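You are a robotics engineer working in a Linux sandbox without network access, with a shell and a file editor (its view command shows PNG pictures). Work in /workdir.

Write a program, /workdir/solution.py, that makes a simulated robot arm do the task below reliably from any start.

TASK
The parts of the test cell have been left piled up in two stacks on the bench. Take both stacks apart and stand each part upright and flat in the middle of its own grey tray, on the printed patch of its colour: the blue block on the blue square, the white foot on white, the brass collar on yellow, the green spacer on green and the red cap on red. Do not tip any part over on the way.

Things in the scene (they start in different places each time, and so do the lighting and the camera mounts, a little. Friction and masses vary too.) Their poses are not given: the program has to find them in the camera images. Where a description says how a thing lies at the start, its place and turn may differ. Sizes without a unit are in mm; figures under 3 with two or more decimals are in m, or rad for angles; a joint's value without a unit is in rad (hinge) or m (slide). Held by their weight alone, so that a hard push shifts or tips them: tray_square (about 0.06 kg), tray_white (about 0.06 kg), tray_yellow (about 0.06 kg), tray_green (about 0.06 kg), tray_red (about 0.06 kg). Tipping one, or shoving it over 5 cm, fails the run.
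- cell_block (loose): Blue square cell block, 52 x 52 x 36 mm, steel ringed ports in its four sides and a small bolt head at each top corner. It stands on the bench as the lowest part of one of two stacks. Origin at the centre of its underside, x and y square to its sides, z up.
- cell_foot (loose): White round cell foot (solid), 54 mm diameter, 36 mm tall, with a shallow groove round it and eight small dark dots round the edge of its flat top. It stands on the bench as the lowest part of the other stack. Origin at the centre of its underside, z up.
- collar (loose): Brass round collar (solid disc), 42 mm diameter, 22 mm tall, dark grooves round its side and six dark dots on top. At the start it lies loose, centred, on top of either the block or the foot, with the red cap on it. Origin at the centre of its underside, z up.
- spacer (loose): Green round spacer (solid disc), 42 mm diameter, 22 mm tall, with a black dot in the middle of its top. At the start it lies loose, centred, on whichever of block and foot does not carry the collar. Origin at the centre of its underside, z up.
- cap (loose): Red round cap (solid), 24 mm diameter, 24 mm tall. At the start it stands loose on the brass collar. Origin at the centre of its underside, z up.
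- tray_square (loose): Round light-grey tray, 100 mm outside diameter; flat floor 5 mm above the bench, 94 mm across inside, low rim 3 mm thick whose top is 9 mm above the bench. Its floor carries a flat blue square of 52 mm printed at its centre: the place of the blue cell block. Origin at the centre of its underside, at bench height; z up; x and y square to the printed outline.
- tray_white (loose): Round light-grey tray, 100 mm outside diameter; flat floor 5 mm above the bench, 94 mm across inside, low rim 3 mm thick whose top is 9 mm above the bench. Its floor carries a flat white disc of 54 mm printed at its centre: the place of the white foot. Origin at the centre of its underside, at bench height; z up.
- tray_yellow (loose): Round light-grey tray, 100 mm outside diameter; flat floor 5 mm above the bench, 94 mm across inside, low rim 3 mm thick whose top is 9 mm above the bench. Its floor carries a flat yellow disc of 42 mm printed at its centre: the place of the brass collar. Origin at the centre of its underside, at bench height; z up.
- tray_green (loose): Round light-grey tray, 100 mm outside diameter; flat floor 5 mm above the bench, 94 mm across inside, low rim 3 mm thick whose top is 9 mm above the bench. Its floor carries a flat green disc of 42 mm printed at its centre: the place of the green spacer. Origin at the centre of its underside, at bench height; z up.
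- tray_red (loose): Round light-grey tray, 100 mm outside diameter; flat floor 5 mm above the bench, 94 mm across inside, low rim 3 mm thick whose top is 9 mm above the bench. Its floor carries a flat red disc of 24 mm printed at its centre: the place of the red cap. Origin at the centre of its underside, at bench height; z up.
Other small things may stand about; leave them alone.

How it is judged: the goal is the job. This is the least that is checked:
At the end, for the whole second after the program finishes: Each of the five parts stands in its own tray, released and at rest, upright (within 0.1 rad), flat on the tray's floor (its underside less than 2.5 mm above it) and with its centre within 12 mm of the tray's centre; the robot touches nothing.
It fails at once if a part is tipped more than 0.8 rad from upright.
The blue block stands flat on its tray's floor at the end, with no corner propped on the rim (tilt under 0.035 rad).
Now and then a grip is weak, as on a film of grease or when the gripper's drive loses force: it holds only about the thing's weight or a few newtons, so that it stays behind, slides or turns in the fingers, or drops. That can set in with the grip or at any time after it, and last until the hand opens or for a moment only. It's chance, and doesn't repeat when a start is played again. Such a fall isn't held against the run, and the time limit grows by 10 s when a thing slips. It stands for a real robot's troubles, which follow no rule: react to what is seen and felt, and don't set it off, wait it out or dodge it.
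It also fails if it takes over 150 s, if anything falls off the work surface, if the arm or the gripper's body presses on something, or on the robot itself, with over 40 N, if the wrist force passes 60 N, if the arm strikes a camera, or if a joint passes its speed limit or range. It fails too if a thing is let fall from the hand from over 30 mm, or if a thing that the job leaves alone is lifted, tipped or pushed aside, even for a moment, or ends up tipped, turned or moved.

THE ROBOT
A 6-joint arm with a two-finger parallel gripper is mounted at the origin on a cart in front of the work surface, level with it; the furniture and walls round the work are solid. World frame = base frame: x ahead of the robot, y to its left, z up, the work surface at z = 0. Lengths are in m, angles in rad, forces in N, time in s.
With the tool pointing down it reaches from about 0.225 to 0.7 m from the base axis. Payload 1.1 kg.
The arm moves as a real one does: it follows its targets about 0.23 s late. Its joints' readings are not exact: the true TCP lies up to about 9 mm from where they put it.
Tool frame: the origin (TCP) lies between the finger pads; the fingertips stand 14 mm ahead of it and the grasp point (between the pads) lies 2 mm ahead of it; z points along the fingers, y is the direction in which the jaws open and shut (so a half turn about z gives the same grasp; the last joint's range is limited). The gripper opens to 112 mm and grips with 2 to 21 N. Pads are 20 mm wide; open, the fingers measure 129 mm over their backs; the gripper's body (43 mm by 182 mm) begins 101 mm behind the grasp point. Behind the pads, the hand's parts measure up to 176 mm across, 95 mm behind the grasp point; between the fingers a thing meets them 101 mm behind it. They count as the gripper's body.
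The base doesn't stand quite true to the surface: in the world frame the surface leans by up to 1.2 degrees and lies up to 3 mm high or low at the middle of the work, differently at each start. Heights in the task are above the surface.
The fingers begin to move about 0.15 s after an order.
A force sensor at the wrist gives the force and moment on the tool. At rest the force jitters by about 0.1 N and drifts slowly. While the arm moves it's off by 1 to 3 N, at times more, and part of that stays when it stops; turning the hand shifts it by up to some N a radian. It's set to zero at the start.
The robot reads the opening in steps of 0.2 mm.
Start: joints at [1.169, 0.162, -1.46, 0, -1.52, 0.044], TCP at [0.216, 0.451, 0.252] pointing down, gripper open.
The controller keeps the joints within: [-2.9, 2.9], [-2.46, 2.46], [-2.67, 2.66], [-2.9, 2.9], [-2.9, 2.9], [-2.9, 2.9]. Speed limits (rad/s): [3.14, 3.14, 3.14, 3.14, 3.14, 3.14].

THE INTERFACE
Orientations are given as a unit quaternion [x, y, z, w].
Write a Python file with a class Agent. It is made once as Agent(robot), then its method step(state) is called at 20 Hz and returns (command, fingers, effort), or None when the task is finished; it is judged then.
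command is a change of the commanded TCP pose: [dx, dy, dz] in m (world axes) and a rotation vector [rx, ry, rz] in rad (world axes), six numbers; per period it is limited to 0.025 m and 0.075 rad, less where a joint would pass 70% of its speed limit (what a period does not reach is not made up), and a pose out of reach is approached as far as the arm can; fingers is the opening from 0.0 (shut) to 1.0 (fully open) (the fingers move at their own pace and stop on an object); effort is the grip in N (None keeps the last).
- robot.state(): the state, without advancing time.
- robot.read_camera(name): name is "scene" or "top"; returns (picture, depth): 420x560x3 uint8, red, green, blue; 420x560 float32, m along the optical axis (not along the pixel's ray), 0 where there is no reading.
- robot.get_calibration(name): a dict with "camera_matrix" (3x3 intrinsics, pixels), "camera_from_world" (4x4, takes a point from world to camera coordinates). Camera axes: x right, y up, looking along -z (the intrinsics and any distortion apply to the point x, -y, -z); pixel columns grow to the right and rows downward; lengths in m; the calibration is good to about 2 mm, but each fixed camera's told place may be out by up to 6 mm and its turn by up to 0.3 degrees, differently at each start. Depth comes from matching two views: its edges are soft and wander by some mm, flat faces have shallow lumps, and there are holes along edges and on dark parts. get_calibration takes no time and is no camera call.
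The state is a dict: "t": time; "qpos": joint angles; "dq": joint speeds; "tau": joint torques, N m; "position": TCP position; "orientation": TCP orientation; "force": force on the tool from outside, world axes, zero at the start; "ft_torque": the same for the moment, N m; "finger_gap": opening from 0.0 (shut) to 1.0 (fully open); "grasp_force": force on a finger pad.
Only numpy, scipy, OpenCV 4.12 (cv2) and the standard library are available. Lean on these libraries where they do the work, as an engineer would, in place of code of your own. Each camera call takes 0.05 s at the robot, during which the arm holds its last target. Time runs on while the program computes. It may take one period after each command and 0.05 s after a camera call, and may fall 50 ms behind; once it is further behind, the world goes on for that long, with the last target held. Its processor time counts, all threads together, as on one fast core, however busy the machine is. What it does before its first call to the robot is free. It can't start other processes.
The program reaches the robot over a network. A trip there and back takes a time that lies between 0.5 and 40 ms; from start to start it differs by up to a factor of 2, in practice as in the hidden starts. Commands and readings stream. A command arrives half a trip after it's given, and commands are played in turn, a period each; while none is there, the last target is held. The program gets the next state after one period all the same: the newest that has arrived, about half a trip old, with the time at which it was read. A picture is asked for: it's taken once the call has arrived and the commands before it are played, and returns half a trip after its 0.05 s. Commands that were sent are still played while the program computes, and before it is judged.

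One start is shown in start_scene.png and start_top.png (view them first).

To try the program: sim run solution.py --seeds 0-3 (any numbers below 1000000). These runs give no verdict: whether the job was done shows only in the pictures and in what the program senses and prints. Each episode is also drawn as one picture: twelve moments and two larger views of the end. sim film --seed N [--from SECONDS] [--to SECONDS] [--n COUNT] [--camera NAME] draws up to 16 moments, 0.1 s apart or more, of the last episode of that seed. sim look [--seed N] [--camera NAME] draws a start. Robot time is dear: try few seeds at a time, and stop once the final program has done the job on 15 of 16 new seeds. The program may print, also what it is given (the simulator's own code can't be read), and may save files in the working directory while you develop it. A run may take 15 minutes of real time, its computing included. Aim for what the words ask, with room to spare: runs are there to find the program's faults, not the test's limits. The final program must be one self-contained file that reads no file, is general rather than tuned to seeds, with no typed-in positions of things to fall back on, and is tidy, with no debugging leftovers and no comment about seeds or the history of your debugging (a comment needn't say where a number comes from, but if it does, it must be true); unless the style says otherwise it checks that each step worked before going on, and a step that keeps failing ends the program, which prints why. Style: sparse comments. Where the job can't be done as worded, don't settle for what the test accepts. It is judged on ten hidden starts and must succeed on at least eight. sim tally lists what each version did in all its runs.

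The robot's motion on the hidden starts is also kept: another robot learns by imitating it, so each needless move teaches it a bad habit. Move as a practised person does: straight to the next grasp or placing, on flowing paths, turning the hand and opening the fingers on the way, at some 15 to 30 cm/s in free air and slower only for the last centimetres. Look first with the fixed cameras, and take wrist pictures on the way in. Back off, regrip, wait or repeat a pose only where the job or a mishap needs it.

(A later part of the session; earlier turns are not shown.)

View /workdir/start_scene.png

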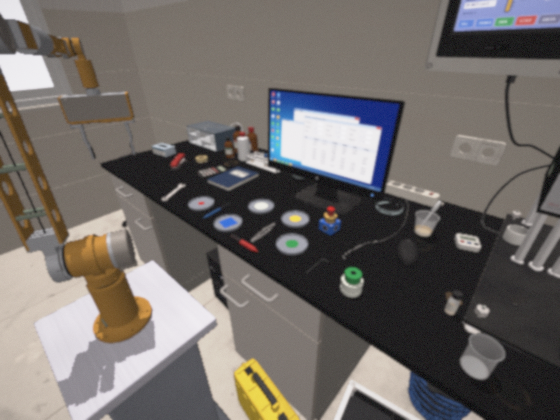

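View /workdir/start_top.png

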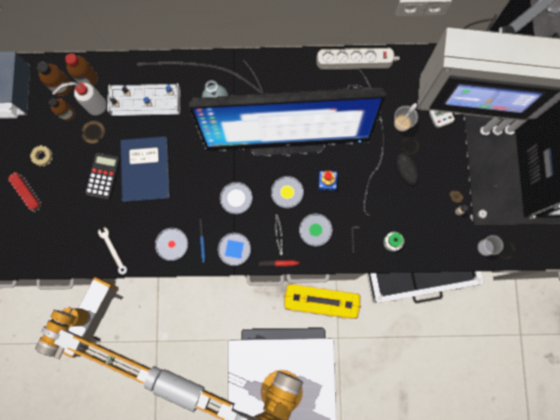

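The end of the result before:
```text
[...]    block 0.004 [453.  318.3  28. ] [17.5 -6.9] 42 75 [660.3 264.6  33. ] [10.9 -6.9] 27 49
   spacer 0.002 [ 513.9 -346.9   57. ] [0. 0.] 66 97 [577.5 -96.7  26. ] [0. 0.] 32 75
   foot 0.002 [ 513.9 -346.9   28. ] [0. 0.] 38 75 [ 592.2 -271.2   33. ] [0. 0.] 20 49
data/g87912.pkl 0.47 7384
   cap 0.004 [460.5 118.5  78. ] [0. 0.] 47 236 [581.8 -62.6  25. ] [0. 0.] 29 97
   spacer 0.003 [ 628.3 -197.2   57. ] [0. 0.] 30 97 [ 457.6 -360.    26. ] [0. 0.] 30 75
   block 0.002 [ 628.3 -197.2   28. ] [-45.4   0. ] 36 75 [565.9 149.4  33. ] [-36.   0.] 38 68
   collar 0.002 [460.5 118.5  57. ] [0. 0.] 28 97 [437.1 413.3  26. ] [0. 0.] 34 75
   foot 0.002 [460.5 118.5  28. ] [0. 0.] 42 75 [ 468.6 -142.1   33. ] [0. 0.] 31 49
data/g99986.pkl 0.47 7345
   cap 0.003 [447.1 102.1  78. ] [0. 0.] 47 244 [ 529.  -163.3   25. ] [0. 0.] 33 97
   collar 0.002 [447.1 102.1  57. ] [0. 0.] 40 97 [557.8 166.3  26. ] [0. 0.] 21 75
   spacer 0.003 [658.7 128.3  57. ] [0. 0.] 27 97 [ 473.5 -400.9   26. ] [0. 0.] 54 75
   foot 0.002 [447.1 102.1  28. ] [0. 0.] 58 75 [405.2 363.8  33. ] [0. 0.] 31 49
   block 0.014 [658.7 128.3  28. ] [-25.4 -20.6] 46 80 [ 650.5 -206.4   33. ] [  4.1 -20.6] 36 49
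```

```bash
cd /workdir; cat solution.py tail.py > dev.py; sim run dev.py --seeds 0,13
```

```text
seed 0: ran (10.61 s, 0.47 s of it while the program computed)
  peaks (forces smoothed over 0.04 s; joint_speed as a share of its limit): {'wrist_N': 6.0, 'joint_speed': 0.18}
  printed:
    Traceback (most recent call last):
      File "/workdir/dev.py", line 793, in step
        try: c=super().step(state)
               ~~~~~~~~~~~~^^^^^^^
      File "/workdir/dev.py", line 455, in step
        return next(self.script, None)
      File "/workdir/dev.py", line 466, in run
        yield from self.transfer(self.next_part(todo))
      File "/workdir/dev.py", line 504, in transfer
        yield from self.pick(part, *pick)
      File "/workdir/dev.py", line 516, in pick
        self.check_parts(self.top, skip=part)
        ~~~~~~~~~~~~~~~~^^^^^^^^^^^^^^^^^^^^^
      File "/workdir/dev.py", line 605, in check_parts
        xy, yaw, _ = camera.fit(part.prism, part.xy, [part.yaw], self.backdrop(part, part.xy))
                     ~~~~~~~~~~^^^^^^^^^^^^^^^^^^^^^^^^^^^^^^^^^^^^^^^^^^^^^^^^^^^^^^^^^^^^^^^
      File "/workdir/dev.py", line 220, in fit
        pixels = self.pixels_near([p for s in starts for p in self.faces(model(s[:2], s[2]))], 3)
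                                                              ~~~~~~~~~~^^^^^^^^^^^^^^^^^^^^
      File "/workdir/dev.py", line 193, in faces
        for shape, bottom, top in prisms:
            ^^^^^^^^^^^^^^^^^^
    ValueError: too many values to unpack (expected 3)
    
    key 22583
seed 13: ran (10.21 s, 0.49 s of it while the program computed)
  peaks (forces smoothed over 0.04 s; joint_speed as a share of its limit): {'wrist_N': 6.86, 'joint_speed': 0.18}
  printed:
    Traceback (most recent call last):
      File "/workdir/dev.py", line 793, in step
        try: c=super().step(state)
               ~~~~~~~~~~~~^^^^^^^
      File "/workdir/dev.py", line 455, in step
        return next(self.script, None)
      File "/workdir/dev.py", line 466, in run
        yield from self.transfer(self.next_part(todo))
      File "/workdir/dev.py", line 504, in transfer
        yield from self.pick(part, *pick)
      File "/workdir/dev.py", line 516, in pick
        self.check_parts(self.top, skip=part)
        ~~~~~~~~~~~~~~~~^^^^^^^^^^^^^^^^^^^^^
      File "/workdir/dev.py", line 605, in check_parts
        xy, yaw, _ = camera.fit(part.prism, part.xy, [part.yaw], self.backdrop(part, part.xy))
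                     ~~~~~~~~~~^^^^^^^^^^^^^^^^^^^^^^^^^^^^^^^^^^^^^^^^^^^^^^^^^^^^^^^^^^^^^^^
      File "/workdir/dev.py", line 220, in fit
        pixels = self.pixels_near([p for s in starts for p in self.faces(model(s[:2], s[2]))], 3)
                                                              ~~~~~~~~~~^^^^^^^^^^^^^^^^^^^^
      File "/workdir/dev.py", line 193, in faces
        for shape, bottom, top in prisms:
            ^^^^^^^^^^^^^^^^^^
    ValueError: too many values to unpack (expected 3)
    
    key 99986
seed 0 drawn, picture: /workdir/pics/film_22_0.png
seed 13 drawn, picture: /workdir/pics/film_22_13.png
2 run
```

```bash
cd /workdir; sed -i 's/camera.fit(part.prism,/camera.fit(pile_model([part]),/' solution.py; wc -l solution.py
cat > lg.py <<'E'
import pickle,sys,numpy as np
np.set_printoptions(precision=1,suppress=True,linewidth=200)
d=pickle.load(open(f'data/r{sys.argv[1]}.pkl','rb'))
for m in d['meas']: print('%.2f'%m[0],m[1]*1000,'v',m[3]*1000,'pred',m[4]*1000,'meas',m[5]*1000,np.sqrt(np.diag(m[6]))*1000)
if len(sys.argv)>2:
  for st,c,tcp,h,sent in d['log']:
    if float(sys.argv[2])<=st['t']<=float(sys.argv[3]) and c: print('%.2f'%st['t'],tcp*1000,(st['position']-sent)*1000,'z %.1f'%(st['position'][2]*1000),st['force'],'gap %.1f %.0f gf %.1f'%(st['finger_gap']*112,c[1]*112,st['grasp_force']),h)
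E
python3 lg.py 22583 2 10; python3 lg.py 99986
```

```text
774 solution.py
2.67 [473.7 159.5 161.3] v [ 170.9 -192.8  -50. ] pred [0. 0. 0.] meas [ 0.9 -4.8  0. ] [ 0.9  1.1 60. ]
3.42 [584.4  39.4 127. ] v [ 162.6 -170.4  -71.8] pred [ 0.5 -4.3  0. ] meas [-1.  -7.7  1. ] [0.9 1.  1.3]
4.61 [618.6   8.4  78.3] v [ 0.1 -1.6 -0. ] pred [-1.5 -7.7  1.1] meas [ 1.4 -9.7 -1.1] [0.9 1.  1. ]
5.81 [625.9 163.5  73.7] v [ 14.1 249.2 -68.2] pred [ 2.7 -9.6 -0.6] meas [  2.8 -17.1   2. ] [0.9 1.1 1. ]
7.05 [633.6 235.8  24.2] v [ 3.1  1.6 -0.3] pred [  4.  -10.1   0. ] meas [ 4.8 -8.6 -0.7] [0.9 1.1 1. ]
2.03 [425.  217.8 175. ] [-53.   61.3  20.5] z 206.0 [ 4.5 -0.9  0.3] gap 52.1 52 gf 0.0 None
2.08 [433.6 208.1 172.5] [-53.5  61.   20.7] z 203.4 [ 3.4 -1.6 -0.1] gap 52.1 52 gf 0.0 None
2.13 [442.2 198.3 169.9] [-53.9  60.7  20.7] z 200.7 [ 2.9 -1.7  0.7] gap 51.9 52 gf 0.0 None
2.18 [450.8 188.6 167.4] [-54.   60.8  20.5] z 197.8 [ 3.  -1.5 -0.3] gap 51.9 52 gf 0.0 None
2.23 [459.4 178.9 164.8] [-54.2  60.7  19.8] z 194.3 [ 4.  -1.4  0.5] gap 51.9 52 gf 0.0 None
2.28 [468.  169.2 162.3] [-54.6  60.5  18.9] z 190.7 [ 5.1 -1.   0.2] gap 51.9 52 gf 0.0 None
2.33 [476.5 159.4 159.8] [-55.2  60.3  18.4] z 187.5 [ 4.7 -0.8  0.1] gap 51.9 52 gf 0.0 None
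2.38 [485.1 149.7 157.2] [-55.7  60.1  18.4] z 184.7 [ 3.9 -3.  -0.8] gap 51.9 52 gf 0.0 None
2.43 [493.7 140.  154.7] [-56.   60.1  18.4] z 182.0 [ 5.1 -2.2 -1.1] gap 51.9 52 gf 0.0 None
2.48 [502.3 130.3 152.1] [-56.2  60.1  18.4] z 179.3 [ 4.3 -2.9 -0.4] gap 51.9 52 gf 0.0 None
2.53 [510.9 120.5 149.6] [-56.2  60.2  18.4] z 176.6 [ 2.8 -3.1  0.2] gap 51.9 52 gf 0.0 None
2.58 [519.5 110.8 147. ] [-56.1  59.   18.5] z 173.9 [ 4.7 -3.   0.2] gap 51.9 52 gf 0.0 None
2.73 [528.1 101.1 144.5] [-40.2  40.9  13.6] z 166.4 [ 6.3 -2.7 -1.6] gap 51.9 52 gf 0.0 None
2.77 [536.7  91.3 141.9] [-40.8  40.6  14.2] z 164.2 [ 7.  -3.5 -1.5] gap 51.9 52 gf 0.0 None
2.83 [545.3  81.6 139.4] [-44.7  43.2  15.2] z 162.5 [ 5.3 -2.5  0.1] gap 51.9 52 gf 0.0 None
2.88 [553.9  71.9 136.8] [-49.2  47.3  16.2] z 160.8 [ 5.3 -5.4  0.2] gap 51.9 52 gf 0.0 None
2.92 [562.5  62.2 134.3] [-51.8  52.2  16.9] z 158.8 [ 6.3 -2.2 -0.3] gap 51.9 52 gf 0.0 None
2.98 [571.1  52.4 131.8] [-53.3  54.2  17.6] z 156.7 [ 6.1 -4.5  0.2] gap 51.9 52 gf 0.0 None
3.02 [579.7  42.7 129.3] [-54.4  56.   17.9] z 154.4 [ 5.7 -5.1  1.5] gap 51.9 52 gf 0.0 None
3.08 [588.   33.3 126.6] [-54.9  57.   18.4] z 152.0 [ 6.  -3.2  0.8] gap 51.9 52 gf 0.0 None
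3.12 [595.6  24.7 123.1] [-54.5  56.9  19.6] z 149.5 [ 6.1 -4.2 -0.3] gap 51.9 52 gf 0.0 None
3.17 [602.3  17.1 118.5] [-52.9  55.5  21.8] z 147.0 [ 5.8 -4.9 -0.9] gap 51.9 52 gf 0.0 None
3.23 [607.7  11.  112.7] [-49.9  52.5  25. ] z 144.4 [ 6.2 -6.1  0.3] gap 51.9 52 gf 0.0 None
3.27 [611.9   6.2 106.1] [-45.5  48.   29. ] z 141.7 [ 6.8 -5.3  0.6] gap 51.9 52 gf 0.0 None
3.33 [614.7   3.   99.2] [-40.5  41.1  33.4] z 138.7 [ 7.7 -6.6 -0.3] gap 51.9 52 gf 0.0 None
3.47 [616.4   1.1  92.5] [-21.9  18.6  28.8] z 127.2 [ 7.1 -5.9 -0.2] gap 51.9 52 gf 0.0 None
3.52 [617.2   0.2  86.8] [-18.7  11.2  30.5] z 123.1 [ 7.4 -7.4 -1. ] gap 51.9 52 gf 0.0 None
3.57 [617.4  -0.   82.5] [-15.3   7.5  31.5] z 119.6 [ 6.8 -7.4  0. ] gap 51.9 52 gf 0.0 None
3.62 [617.4  -0.   79.7] [-11.8   5.1  30.5] z 115.7 [ 6.6 -6.4 -0.5] gap 51.9 52 gf 0.0 None
3.67 [617.4  -0.   78.4] [-8.8  3.  27.2] z 111.0 [ 6.6 -6.4 -0. ] gap 51.9 52 gf 0.0 None
3.72 [617.4  -0.   78. ] [-6.6  1.3 22.3] z 105.8 [ 6.7 -6.9 -0.1] gap 51.9 52 gf 0.0 None
3.77 [617.4  -0.   78. ] [-5.   0.5 17.1] z 100.5 [ 7.1 -6.7  0.1] gap 51.9 52 gf 0.0 None
3.82 [617.4  -0.   78. ] [-3.8  0.3 12.6] z 96.0 [ 7.6 -6.3 -0.5] gap 51.9 52 gf 0.0 None
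3.87 [617.4  -0.   78. ] [-2.5  0.2  9.2] z 92.6 [ 7.2 -6.2 -0.5] gap 51.9 52 gf 0.0 None
3.92 [617.4  -0.   78. ] [-1.6  0.5  6.7] z 90.2 [ 7.  -6.2 -0.7] gap 51.9 52 gf 0.0 None
3.97 [617.4  -0.   78. ] [-1.  1.  5.] z 88.5 [ 6.7 -6.4 -0.4] gap 51.9 52 gf 0.0 None
4.02 [617.4  -0.   78. ] [-0.5  1.7  3.9] z 87.3 [ 6.6 -5.9  0.1] gap 51.9 0 gf 0.0 None
4.07 [617.4  -0.   78. ] [-0.2  2.8  3.1] z 86.5 [ 6.8 -6.4  0.4] gap 51.9 0 gf 0.0 None
4.21 [617.4  -0.   78. ] [0.2 2.  2. ] z 85.5 [ 7.  -6.4  0. ] gap 51.9 0 gf 0.0 None
4.26 [617.4  -0.   78. ] [0.2 1.6 1.9] z 85.3 [ 7.1 -6.6  0.1] gap 49.1 0 gf 0.0 None
4.31 [617.4  -0.   78. ] [0.  1.5 1.7] z 85.1 [ 7.  -6.3 -0.3] gap 43.6 0 gf 0.0 None
4.36 [617.4  -0.   78. ] [-0.2  1.6  1.7] z 85.1 [ 6.8 -6.1 -0.4] gap 37.4 0 gf 0.0 None
4.41 [617.4  -0.   78. ] [-0.5  1.3  1.6] z 85.0 [ 6.7 -6.  -0.1] gap 30.9 0 gf 0.0 None
4.46 [617.4  -0.   78. ] [-0.5  1.1  1.5] z 84.9 [ 6.9 -5.8 -0.1] gap 24.3 0 gf 0.1 None
4.51 [617.4  -0.   78.4] [0.3 0.2 0.5] z 84.8 [ 6.9 -6.1  0.6] gap 23.4 0 gf 15.0 cap
4.66 [617.5   0.2  79.8] [ 0.9 -0.7 -1.3] z 84.8 [ 6.5 -6.   1.6] gap 23.4 0 gf 15.0 cap
4.71 [617.5   1.2  82.4] [ 1.2 -2.1 -4.2] z 84.8 [ 6.3 -5.9  2.1] gap 23.4 0 gf 15.0 cap
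4.76 [617.7   3.5  86. ] [ 1.4 -4.5 -8. ] z 84.8 [ 6.3 -5.9  2.5] gap 23.4 0 gf 15.0 cap
4.81 [618.    7.3  90. ] [  1.3  -8.4 -12.2] z 84.8 [ 6.4 -5.9  3. ] gap 23.4 0 gf 15.0 cap
4.86 [618.5  12.8  93.6] [  1.  -13.9 -16. ] z 84.8 [ 6.8 -5.8  2.4] gap 23.4 0 gf 15.0 cap
4.91 [619.1  20.1  96.2] [  0.5 -21.2 -18.7] z 84.8 [ 7.  -6.5  0.2] gap 23.4 0 gf 15.0 cap
4.96 [619.8  29.1  97.5] [ -0.4 -29.9 -19.8] z 85.2 [ 7.6 -6.5 -1. ] gap 23.4 0 gf 15.0 cap
5.01 [620.7  39.6  97.4] [ -3.  -39.6 -18.6] z 86.6 [ 7.3 -6.8 -0.7] gap 23.4 0 gf 15.0 cap
5.06 [621.6  51.1  96.3] [ -5.9 -50.1 -15.6] z 88.7 [ 6.8 -8.1 -1.6] gap 23.4 0 gf 15.0 cap
5.11 [622.6  63.3  94.3] [ -7.4 -58.1 -10.8] z 91.7 [ 5.5 -7.3 -1.6] gap 23.4 0 gf 15.0 cap
5.16 [623.6  75.6  91.5] [ -6.7 -63.8  -4.7] z 95.2 [ 5.7 -7.5 -1.9] gap 23.4 0 gf 15.0 cap
5.21 [624.6  87.9  88.3] [ -6.2 -68.3   1.4] z 98.3 [ 7.1 -7.9 -0.8] gap 23.4 0 gf 15.0 cap
5.26 [625.6 100.2  84.8] [ -5.8 -71.4   7. ] z 100.6 [ 7.2 -7.5 -0.5] gap 23.4 0 gf 15.0 cap
5.31 [626.6 112.5  81.3] [ -5.6 -73.4  12.7] z 102.9 [ 7.3 -7.6 -0.9] gap 23.4 0 gf 15.0 cap
5.36 [627.6 124.8  77.8] [ -5.2 -74.7  16.8] z 103.8 [ 6.9 -6.3  0.3] gap 23.4 0 gf 15.0 cap
5.41 [628.6 137.1  74.2] [ -5.1 -75.6  19.4] z 103.0 [ 6.2 -5.6 -1.3] gap 23.4 0 gf 15.0 cap
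5.46 [629.6 149.4  70.7] [ -5.4 -76.2  21. ] z 101.3 [ 6.2 -6.7  0. ] gap 23.4 0 gf 15.0 cap
5.51 [630.6 161.7  67.3] [ -5.7 -76.5  21.9] z 98.9 [ 6.2 -7.4  0.2] gap 23.4 0 gf 15.0 cap
5.56 [631.6 173.8  63.9] [ -5.8 -76.3  22.4] z 96.2 [ 7.1 -6.4  0.6] gap 23.4 0 gf 15.0 cap
5.61 [632.5 185.4  60.3] [ -5.9 -75.3  22.9] z 93.3 [ 6.9 -6.  -0.2] gap 23.4 0 gf 15.0 cap
5.66 [633.4 195.8  56. ] [ -5.9 -72.9  24.1] z 90.3 [ 7.2 -6.  -0.1] gap 23.4 0 gf 15.0 cap
5.71 [634.1 204.9  50.7] [ -5.8 -69.   26.3] z 87.2 [ 7.3 -7.7  0.4] gap 23.4 0 gf 15.0 cap
5.86 [634.7 212.2  44.8] [ -3.8 -40.4  22.4] z 77.5 [ 6.7 -6.2 -0.7] gap 23.4 0 gf 15.0 cap
5.91 [635.2 217.7  39. ] [ -2.6 -37.   25.4] z 74.6 [ 8.3 -5.6 -0.7] gap 23.4 0 gf 15.0 cap
5.96 [635.5 221.5  34. ] [ -2.8 -34.8  28. ] z 72.3 [ 7.4 -6.2  0.2] gap 23.4 0 gf 15.0 cap
6.01 [635.7 223.7  30.5] [ -3.2 -31.5  28.6] z 69.4 [ 7.  -5.8  0.3] gap 23.4 0 gf 15.0 cap
6.06 [635.7 224.7  28.6] [ -3.  -26.6  26.6] z 65.5 [ 7.1 -6.1 -0.3] gap 23.4 0 gf 15.0 cap
6.11 [635.8 225.   28. ] [ -2.  -20.9  22.6] z 60.9 [ 7.  -6.  -0.1] gap 23.4 0 gf 15.0 cap
6.16 [635.8 225.   27.2] [ -0.9 -15.5  18.6] z 56.0 [ 6.2 -6.  -0.2] gap 23.4 0 gf 15.0 cap
6.21 [635.8 225.   26.5] [ -0.1 -10.9  14.7] z 51.5 [ 6.8 -6.2 -0.4] gap 23.4 0 gf 15.0 cap
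6.26 [635.8 225.   25.8] [-0.5 -7.7 11.6] z 47.6 [ 6.  -6.5 -0.5] gap 23.4 0 gf 15.0 cap
6.31 [635.8 225.   25. ] [-0.6 -5.4  9.3] z 44.5 [ 6.2 -6.5 -0.8] gap 23.4 0 gf 15.0 cap
6.36 [635.8 225.   24.2] [-0.5 -3.8  7.8] z 42.2 [ 6.8 -6.3 -0.7] gap 23.4 0 gf 15.0 cap
6.41 [635.8 225.   23.5] [-0.4 -2.7  6.9] z 40.6 [ 6.8 -6.2 -0.6] gap 23.4 0 gf 15.0 cap
6.46 [635.8 225.   22.7] [-0.2 -1.9  6.4] z 39.3 [ 6.7 -6.3 -0.7] gap 23.4 0 gf 15.0 cap
6.51 [635.8 225.   22. ] [-0.1 -1.4  6. ] z 38.3 [ 6.2 -6.5 -0.6] gap 23.4 0 gf 15.0 cap
6.56 [635.8 225.   21.2] [-0.1 -1.1  5.9] z 37.4 [ 6.4 -6.7 -0.7] gap 23.4 0 gf 15.0 cap
6.61 [635.8 225.   20.5] [-0.1 -0.9  6. ] z 36.7 [ 6.7 -6.3 -0.6] gap 23.4 0 gf 15.0 cap
6.66 [635.8 225.   19.7] [-0.2 -0.8  6.1] z 36.0 [ 7.2 -6.2 -0.5] gap 23.4 0 gf 15.0 cap
6.71 [635.8 225.   19. ] [-0.4 -0.7  6.2] z 35.5 [ 7.1 -6.1 -0.4] gap 23.4 0 gf 15.0 cap
6.76 [635.8 225.   18.2] [-0.2 -0.5  6.4] z 34.9 [ 6.6 -6.4 -0.4] gap 23.4 0 gf 15.0 cap
6.81 [635.8 225.   17.5] [ 0.3 -0.2  6.8] z 34.5 [ 6.4 -6.7  0.3] gap 23.4 0 gf 15.0 cap
6.86 [635.8 225.   16.7] [ 0.7 -0.   7.5] z 34.5 [ 6.4 -6.6  1.8] gap 23.4 0 gf 15.0 cap
6.91 [635.8 225.   24.2] [1.1 0.3 0. ] z 34.5 [ 5.7 -6.5  2.9] gap 23.4 52 gf 15.0 None
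6.96 [635.8 225.   24.2] [ 1.6  0.8 -0.2] z 34.4 [ 5.6 -6.9  4.4] gap 23.4 52 gf 15.0 None
7.10 [635.8 225.   24.2] [ 2.   1.1 -0.3] z 34.4 [ 5.6 -6.9  5.7] gap 23.4 52 gf 15.0 None
7.15 [635.8 225.   24.2] [ 2.3  1.6 -1.7] z 33.1 [ 7.1 -5.9  0. ] gap 26.4 52 gf 0.0 None
7.20 [635.8 225.   24.6] [ 1.9  1.6 -2.7] z 32.5 [ 6.8 -6.2 -0.3] gap 31.7 52 gf 0.0 None
7.25 [635.8 225.   26. ] [ 0.5  1.1 -3.8] z 32.7 [ 6.8 -6.1 -0.2] gap 38.1 52 gf 0.0 None
7.30 [635.8 225.   28.7] [-0.9  0.6 -7.1] z 32.3 [ 6.7 -6.5 -0.6] gap 44.7 52 gf 0.0 None
7.35 [635.8 225.   33. ] [ -0.9   0.7 -11.3] z 32.3 [ 7.2 -6.4  0.3] gap 49.4 52 gf 0.0 None
7.40 [635.7 224.7  38.7] [ -0.5   1.3 -17. ] z 32.3 [ 6.9 -6.3  0.1] gap 51.1 52 gf 0.0 None
7.45 [635.7 223.6  45.2] [ -0.3   2.6 -23.3] z 32.5 [ 6.9 -6.2 -0.3] gap 51.7 52 gf 0.0 None
7.50 [635.5 221.2  51.9] [ -0.4   5.1 -29. ] z 33.5 [ 7.2 -6.1 -0.1] gap 51.9 52 gf 0.0 None
7.55 [635.1 217.   58.2] [ -1.3   8.8 -33.5] z 35.2 [ 7.2 -6.  -0.5] gap 51.9 52 gf 0.0 None
7.60 [634.6 211.   63.7] [ -2.1  14.5 -36. ] z 38.1 [ 6.8 -6.1 -1.1] gap 51.9 52 gf 0.0 None
7.65 [634.  203.1  68. ] [ -2.4  21.8 -35.7] z 42.6 [ 6.1 -6.4 -0.7] gap 51.9 52 gf 0.0 None
7.70 [633.2 193.4  71.2] [ -1.9  30.5 -33. ] z 48.3 [ 6.4 -5.7 -1. ] gap 51.9 52 gf 0.0 None
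7.75 [632.3 182.3  73.6] [ -0.   40.1 -29.1] z 54.5 [ 6.  -5.8  0.2] gap 51.9 70 gf 0.0 None
7.80 [631.3 170.   75.9] [  2.5  49.8 -25. ] z 60.7 [ 7.  -5.3  0.2] gap 51.9 70 gf 0.0 None
7.85 [630.3 157.3  78.4] [  3.6  58.  -21.1] z 66.9 [ 7.2 -5.5  0.1] gap 51.9 70 gf 0.0 None
7.90 [629.2 144.5  80.8] [  4.8  64.7 -17.2] z 73.0 [ 6.8 -4.9  1.1] gap 51.9 70 gf 0.0 None
7.95 [628.2 131.7  83.4] [  6.7  70.  -14.7] z 77.8 [ 6.6 -5.4  0.9] gap 52.1 70 gf 0.0 None
8.00 [627.1 118.9  85.9] [  7.   73.4 -13.5] z 81.3 [ 6.  -6.2  0.3] gap 55.7 70 gf 0.0 None
8.05 [626.1 106.1  88.3] [  6.8  75.5 -13.1] z 83.9 [ 6.5 -5.4 -0.7] gap 61.3 70 gf 0.0 None
8.10 [625.   93.3  90.5] [  6.7  76.8 -12.8] z 86.3 [ 6.9 -6.   0.5] gap 66.8 70 gf 0.0 None
8.15 [624.   80.5  92.2] [  6.7  77.6 -11.9] z 88.7 [ 5.7 -6.9 -0.2] gap 68.9 70 gf 0.0 None
8.20 [623.   67.7  93.3] [  6.6  78.1 -10.3] z 91.2 [ 5.8 -5.5  0.3] gap 69.6 70 gf 0.0 None
8.25 [621.9  54.9  93.8] [ 6.4 78.3 -8.2] z 93.6 [ 7.2 -6.8 -0.1] gap 69.8 70 gf 0.0 None
8.30 [620.9  42.7  93.6] [ 6.2 77.8 -5.6] z 95.8 [ 7.5 -6.6  0.1] gap 70.0 70 gf 0.0 None
8.35 [620.   31.5  92.4] [ 5.9 76.2 -2.1] z 97.9 [ 5.9 -7.4  0.7] gap 70.0 70 gf 0.0 None
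8.40 [619.2  21.8  89.9] [ 5.4 73.1  2.2] z 99.6 [ 6.9 -6.6  1.1] gap 70.0 70 gf 0.0 None
8.45 [618.6  13.9  86.1] [ 4.9 68.2  7.5] z 101.0 [ 5.6 -6.5  0.4] gap 70.0 70 gf 0.0 None
8.50 [618.1   7.9  81.1] [ 4.4 61.6 13.4] z 101.8 [ 6.7 -6.2  0.1] gap 70.0 70 gf 0.0 None
8.55 [617.8   3.8  75.5] [ 3.9 53.4 19.2] z 101.9 [ 7.1 -6.9 -0.1] gap 70.0 70 gf 0.0 None
8.60 [617.6   1.4  69.9] [ 3.3 44.  24.2] z 101.3 [ 7.1 -7.  -0.3] gap 70.0 70 gf 0.0 None
8.65 [617.5   0.2  64.9] [ 2.8 33.8 27.6] z 99.7 [ 6.7 -8.3 -0.8] gap 70.0 70 gf 0.0 None
8.70 [617.4  -0.   61.1] [ 2.3 23.2 28.8] z 97.0 [ 6.7 -8.7  0.7] gap 70.0 70 gf 0.0 None
8.75 [617.4  -0.   58.6] [ 1.8 15.7 27.6] z 93.3 [ 7.8 -6.6  0.1] gap 70.0 70 gf 0.0 None
8.80 [617.4  -0.   57.3] [ 1.1 10.6 25.4] z 89.8 [ 7.  -6.4 -0.4] gap 70.0 70 gf 0.0 None
8.85 [617.4  -0.   57. ] [ 1.1  6.6 22.1] z 86.2 [ 6.3 -6.5 -0.3] gap 70.0 70 gf 0.0 None
8.90 [617.4  -0.   57. ] [ 0.7  4.2 17.7] z 81.9 [ 6.8 -7.1 -0.2] gap 70.0 70 gf 0.0 None
8.95 [617.4  -0.   57. ] [ 0.3  2.7 13.5] z 77.6 [ 5.7 -7.1 -0.5] gap 70.0 70 gf 0.0 None
9.00 [617.4  -0.   57. ] [-0.1  1.9  9.8] z 73.9 [ 6.7 -6.9  0.2] gap 70.0 70 gf 0.0 None
9.05 [617.4  -0.   57. ] [-0.3  1.5  7. ] z 71.2 [ 6.3 -6.8 -0.1] gap 70.0 70 gf 0.0 None
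9.10 [617.4  -0.   57. ] [-0.4  1.3  5. ] z 69.1 [ 6.5 -6.5 -0.2] gap 70.0 70 gf 0.0 None
9.15 [617.4  -0.   57. ] [-0.4  1.4  3.6] z 67.8 [ 7.  -6.3  0. ] gap 70.0 0 gf 0.0 None
2.02 [335.7 270.5 180.6] v [ 137.6 -206.9  -75.4] pred [0. 0. 0.] meas [-2.4  3.4 -0. ] [ 0.9  1.1 60. ]
2.75 [424.2 134.7 130.5] v [ 114.6 -189.  -100.5] pred [-2.   2.8 -0. ] meas [-3.   1.8  1.2] [0.8 1.  1.1]
3.82 [449.8 101.5  77.5] v [ 1.8 -4.6 -0.1] pred [-3.1  1.9  1.2] meas [-0.2 -4.6 -1.5] [0.8 1.  1. ]
5.14 [506.1 -79.1  70.5] v [  76.7 -241.   -55.8] pred [-1.3 -4.9 -1.5] meas [-3.8 -1.  -1.3] [0.9 1.  1. ]
6.47 [ 534.5 -157.7   24.1] v [ 3.5 -1.  -0.3] pred [-3.3 -5.1 -2.1] meas [-3.5 -5.8 -2.7] [0.8 1.  1. ]
```

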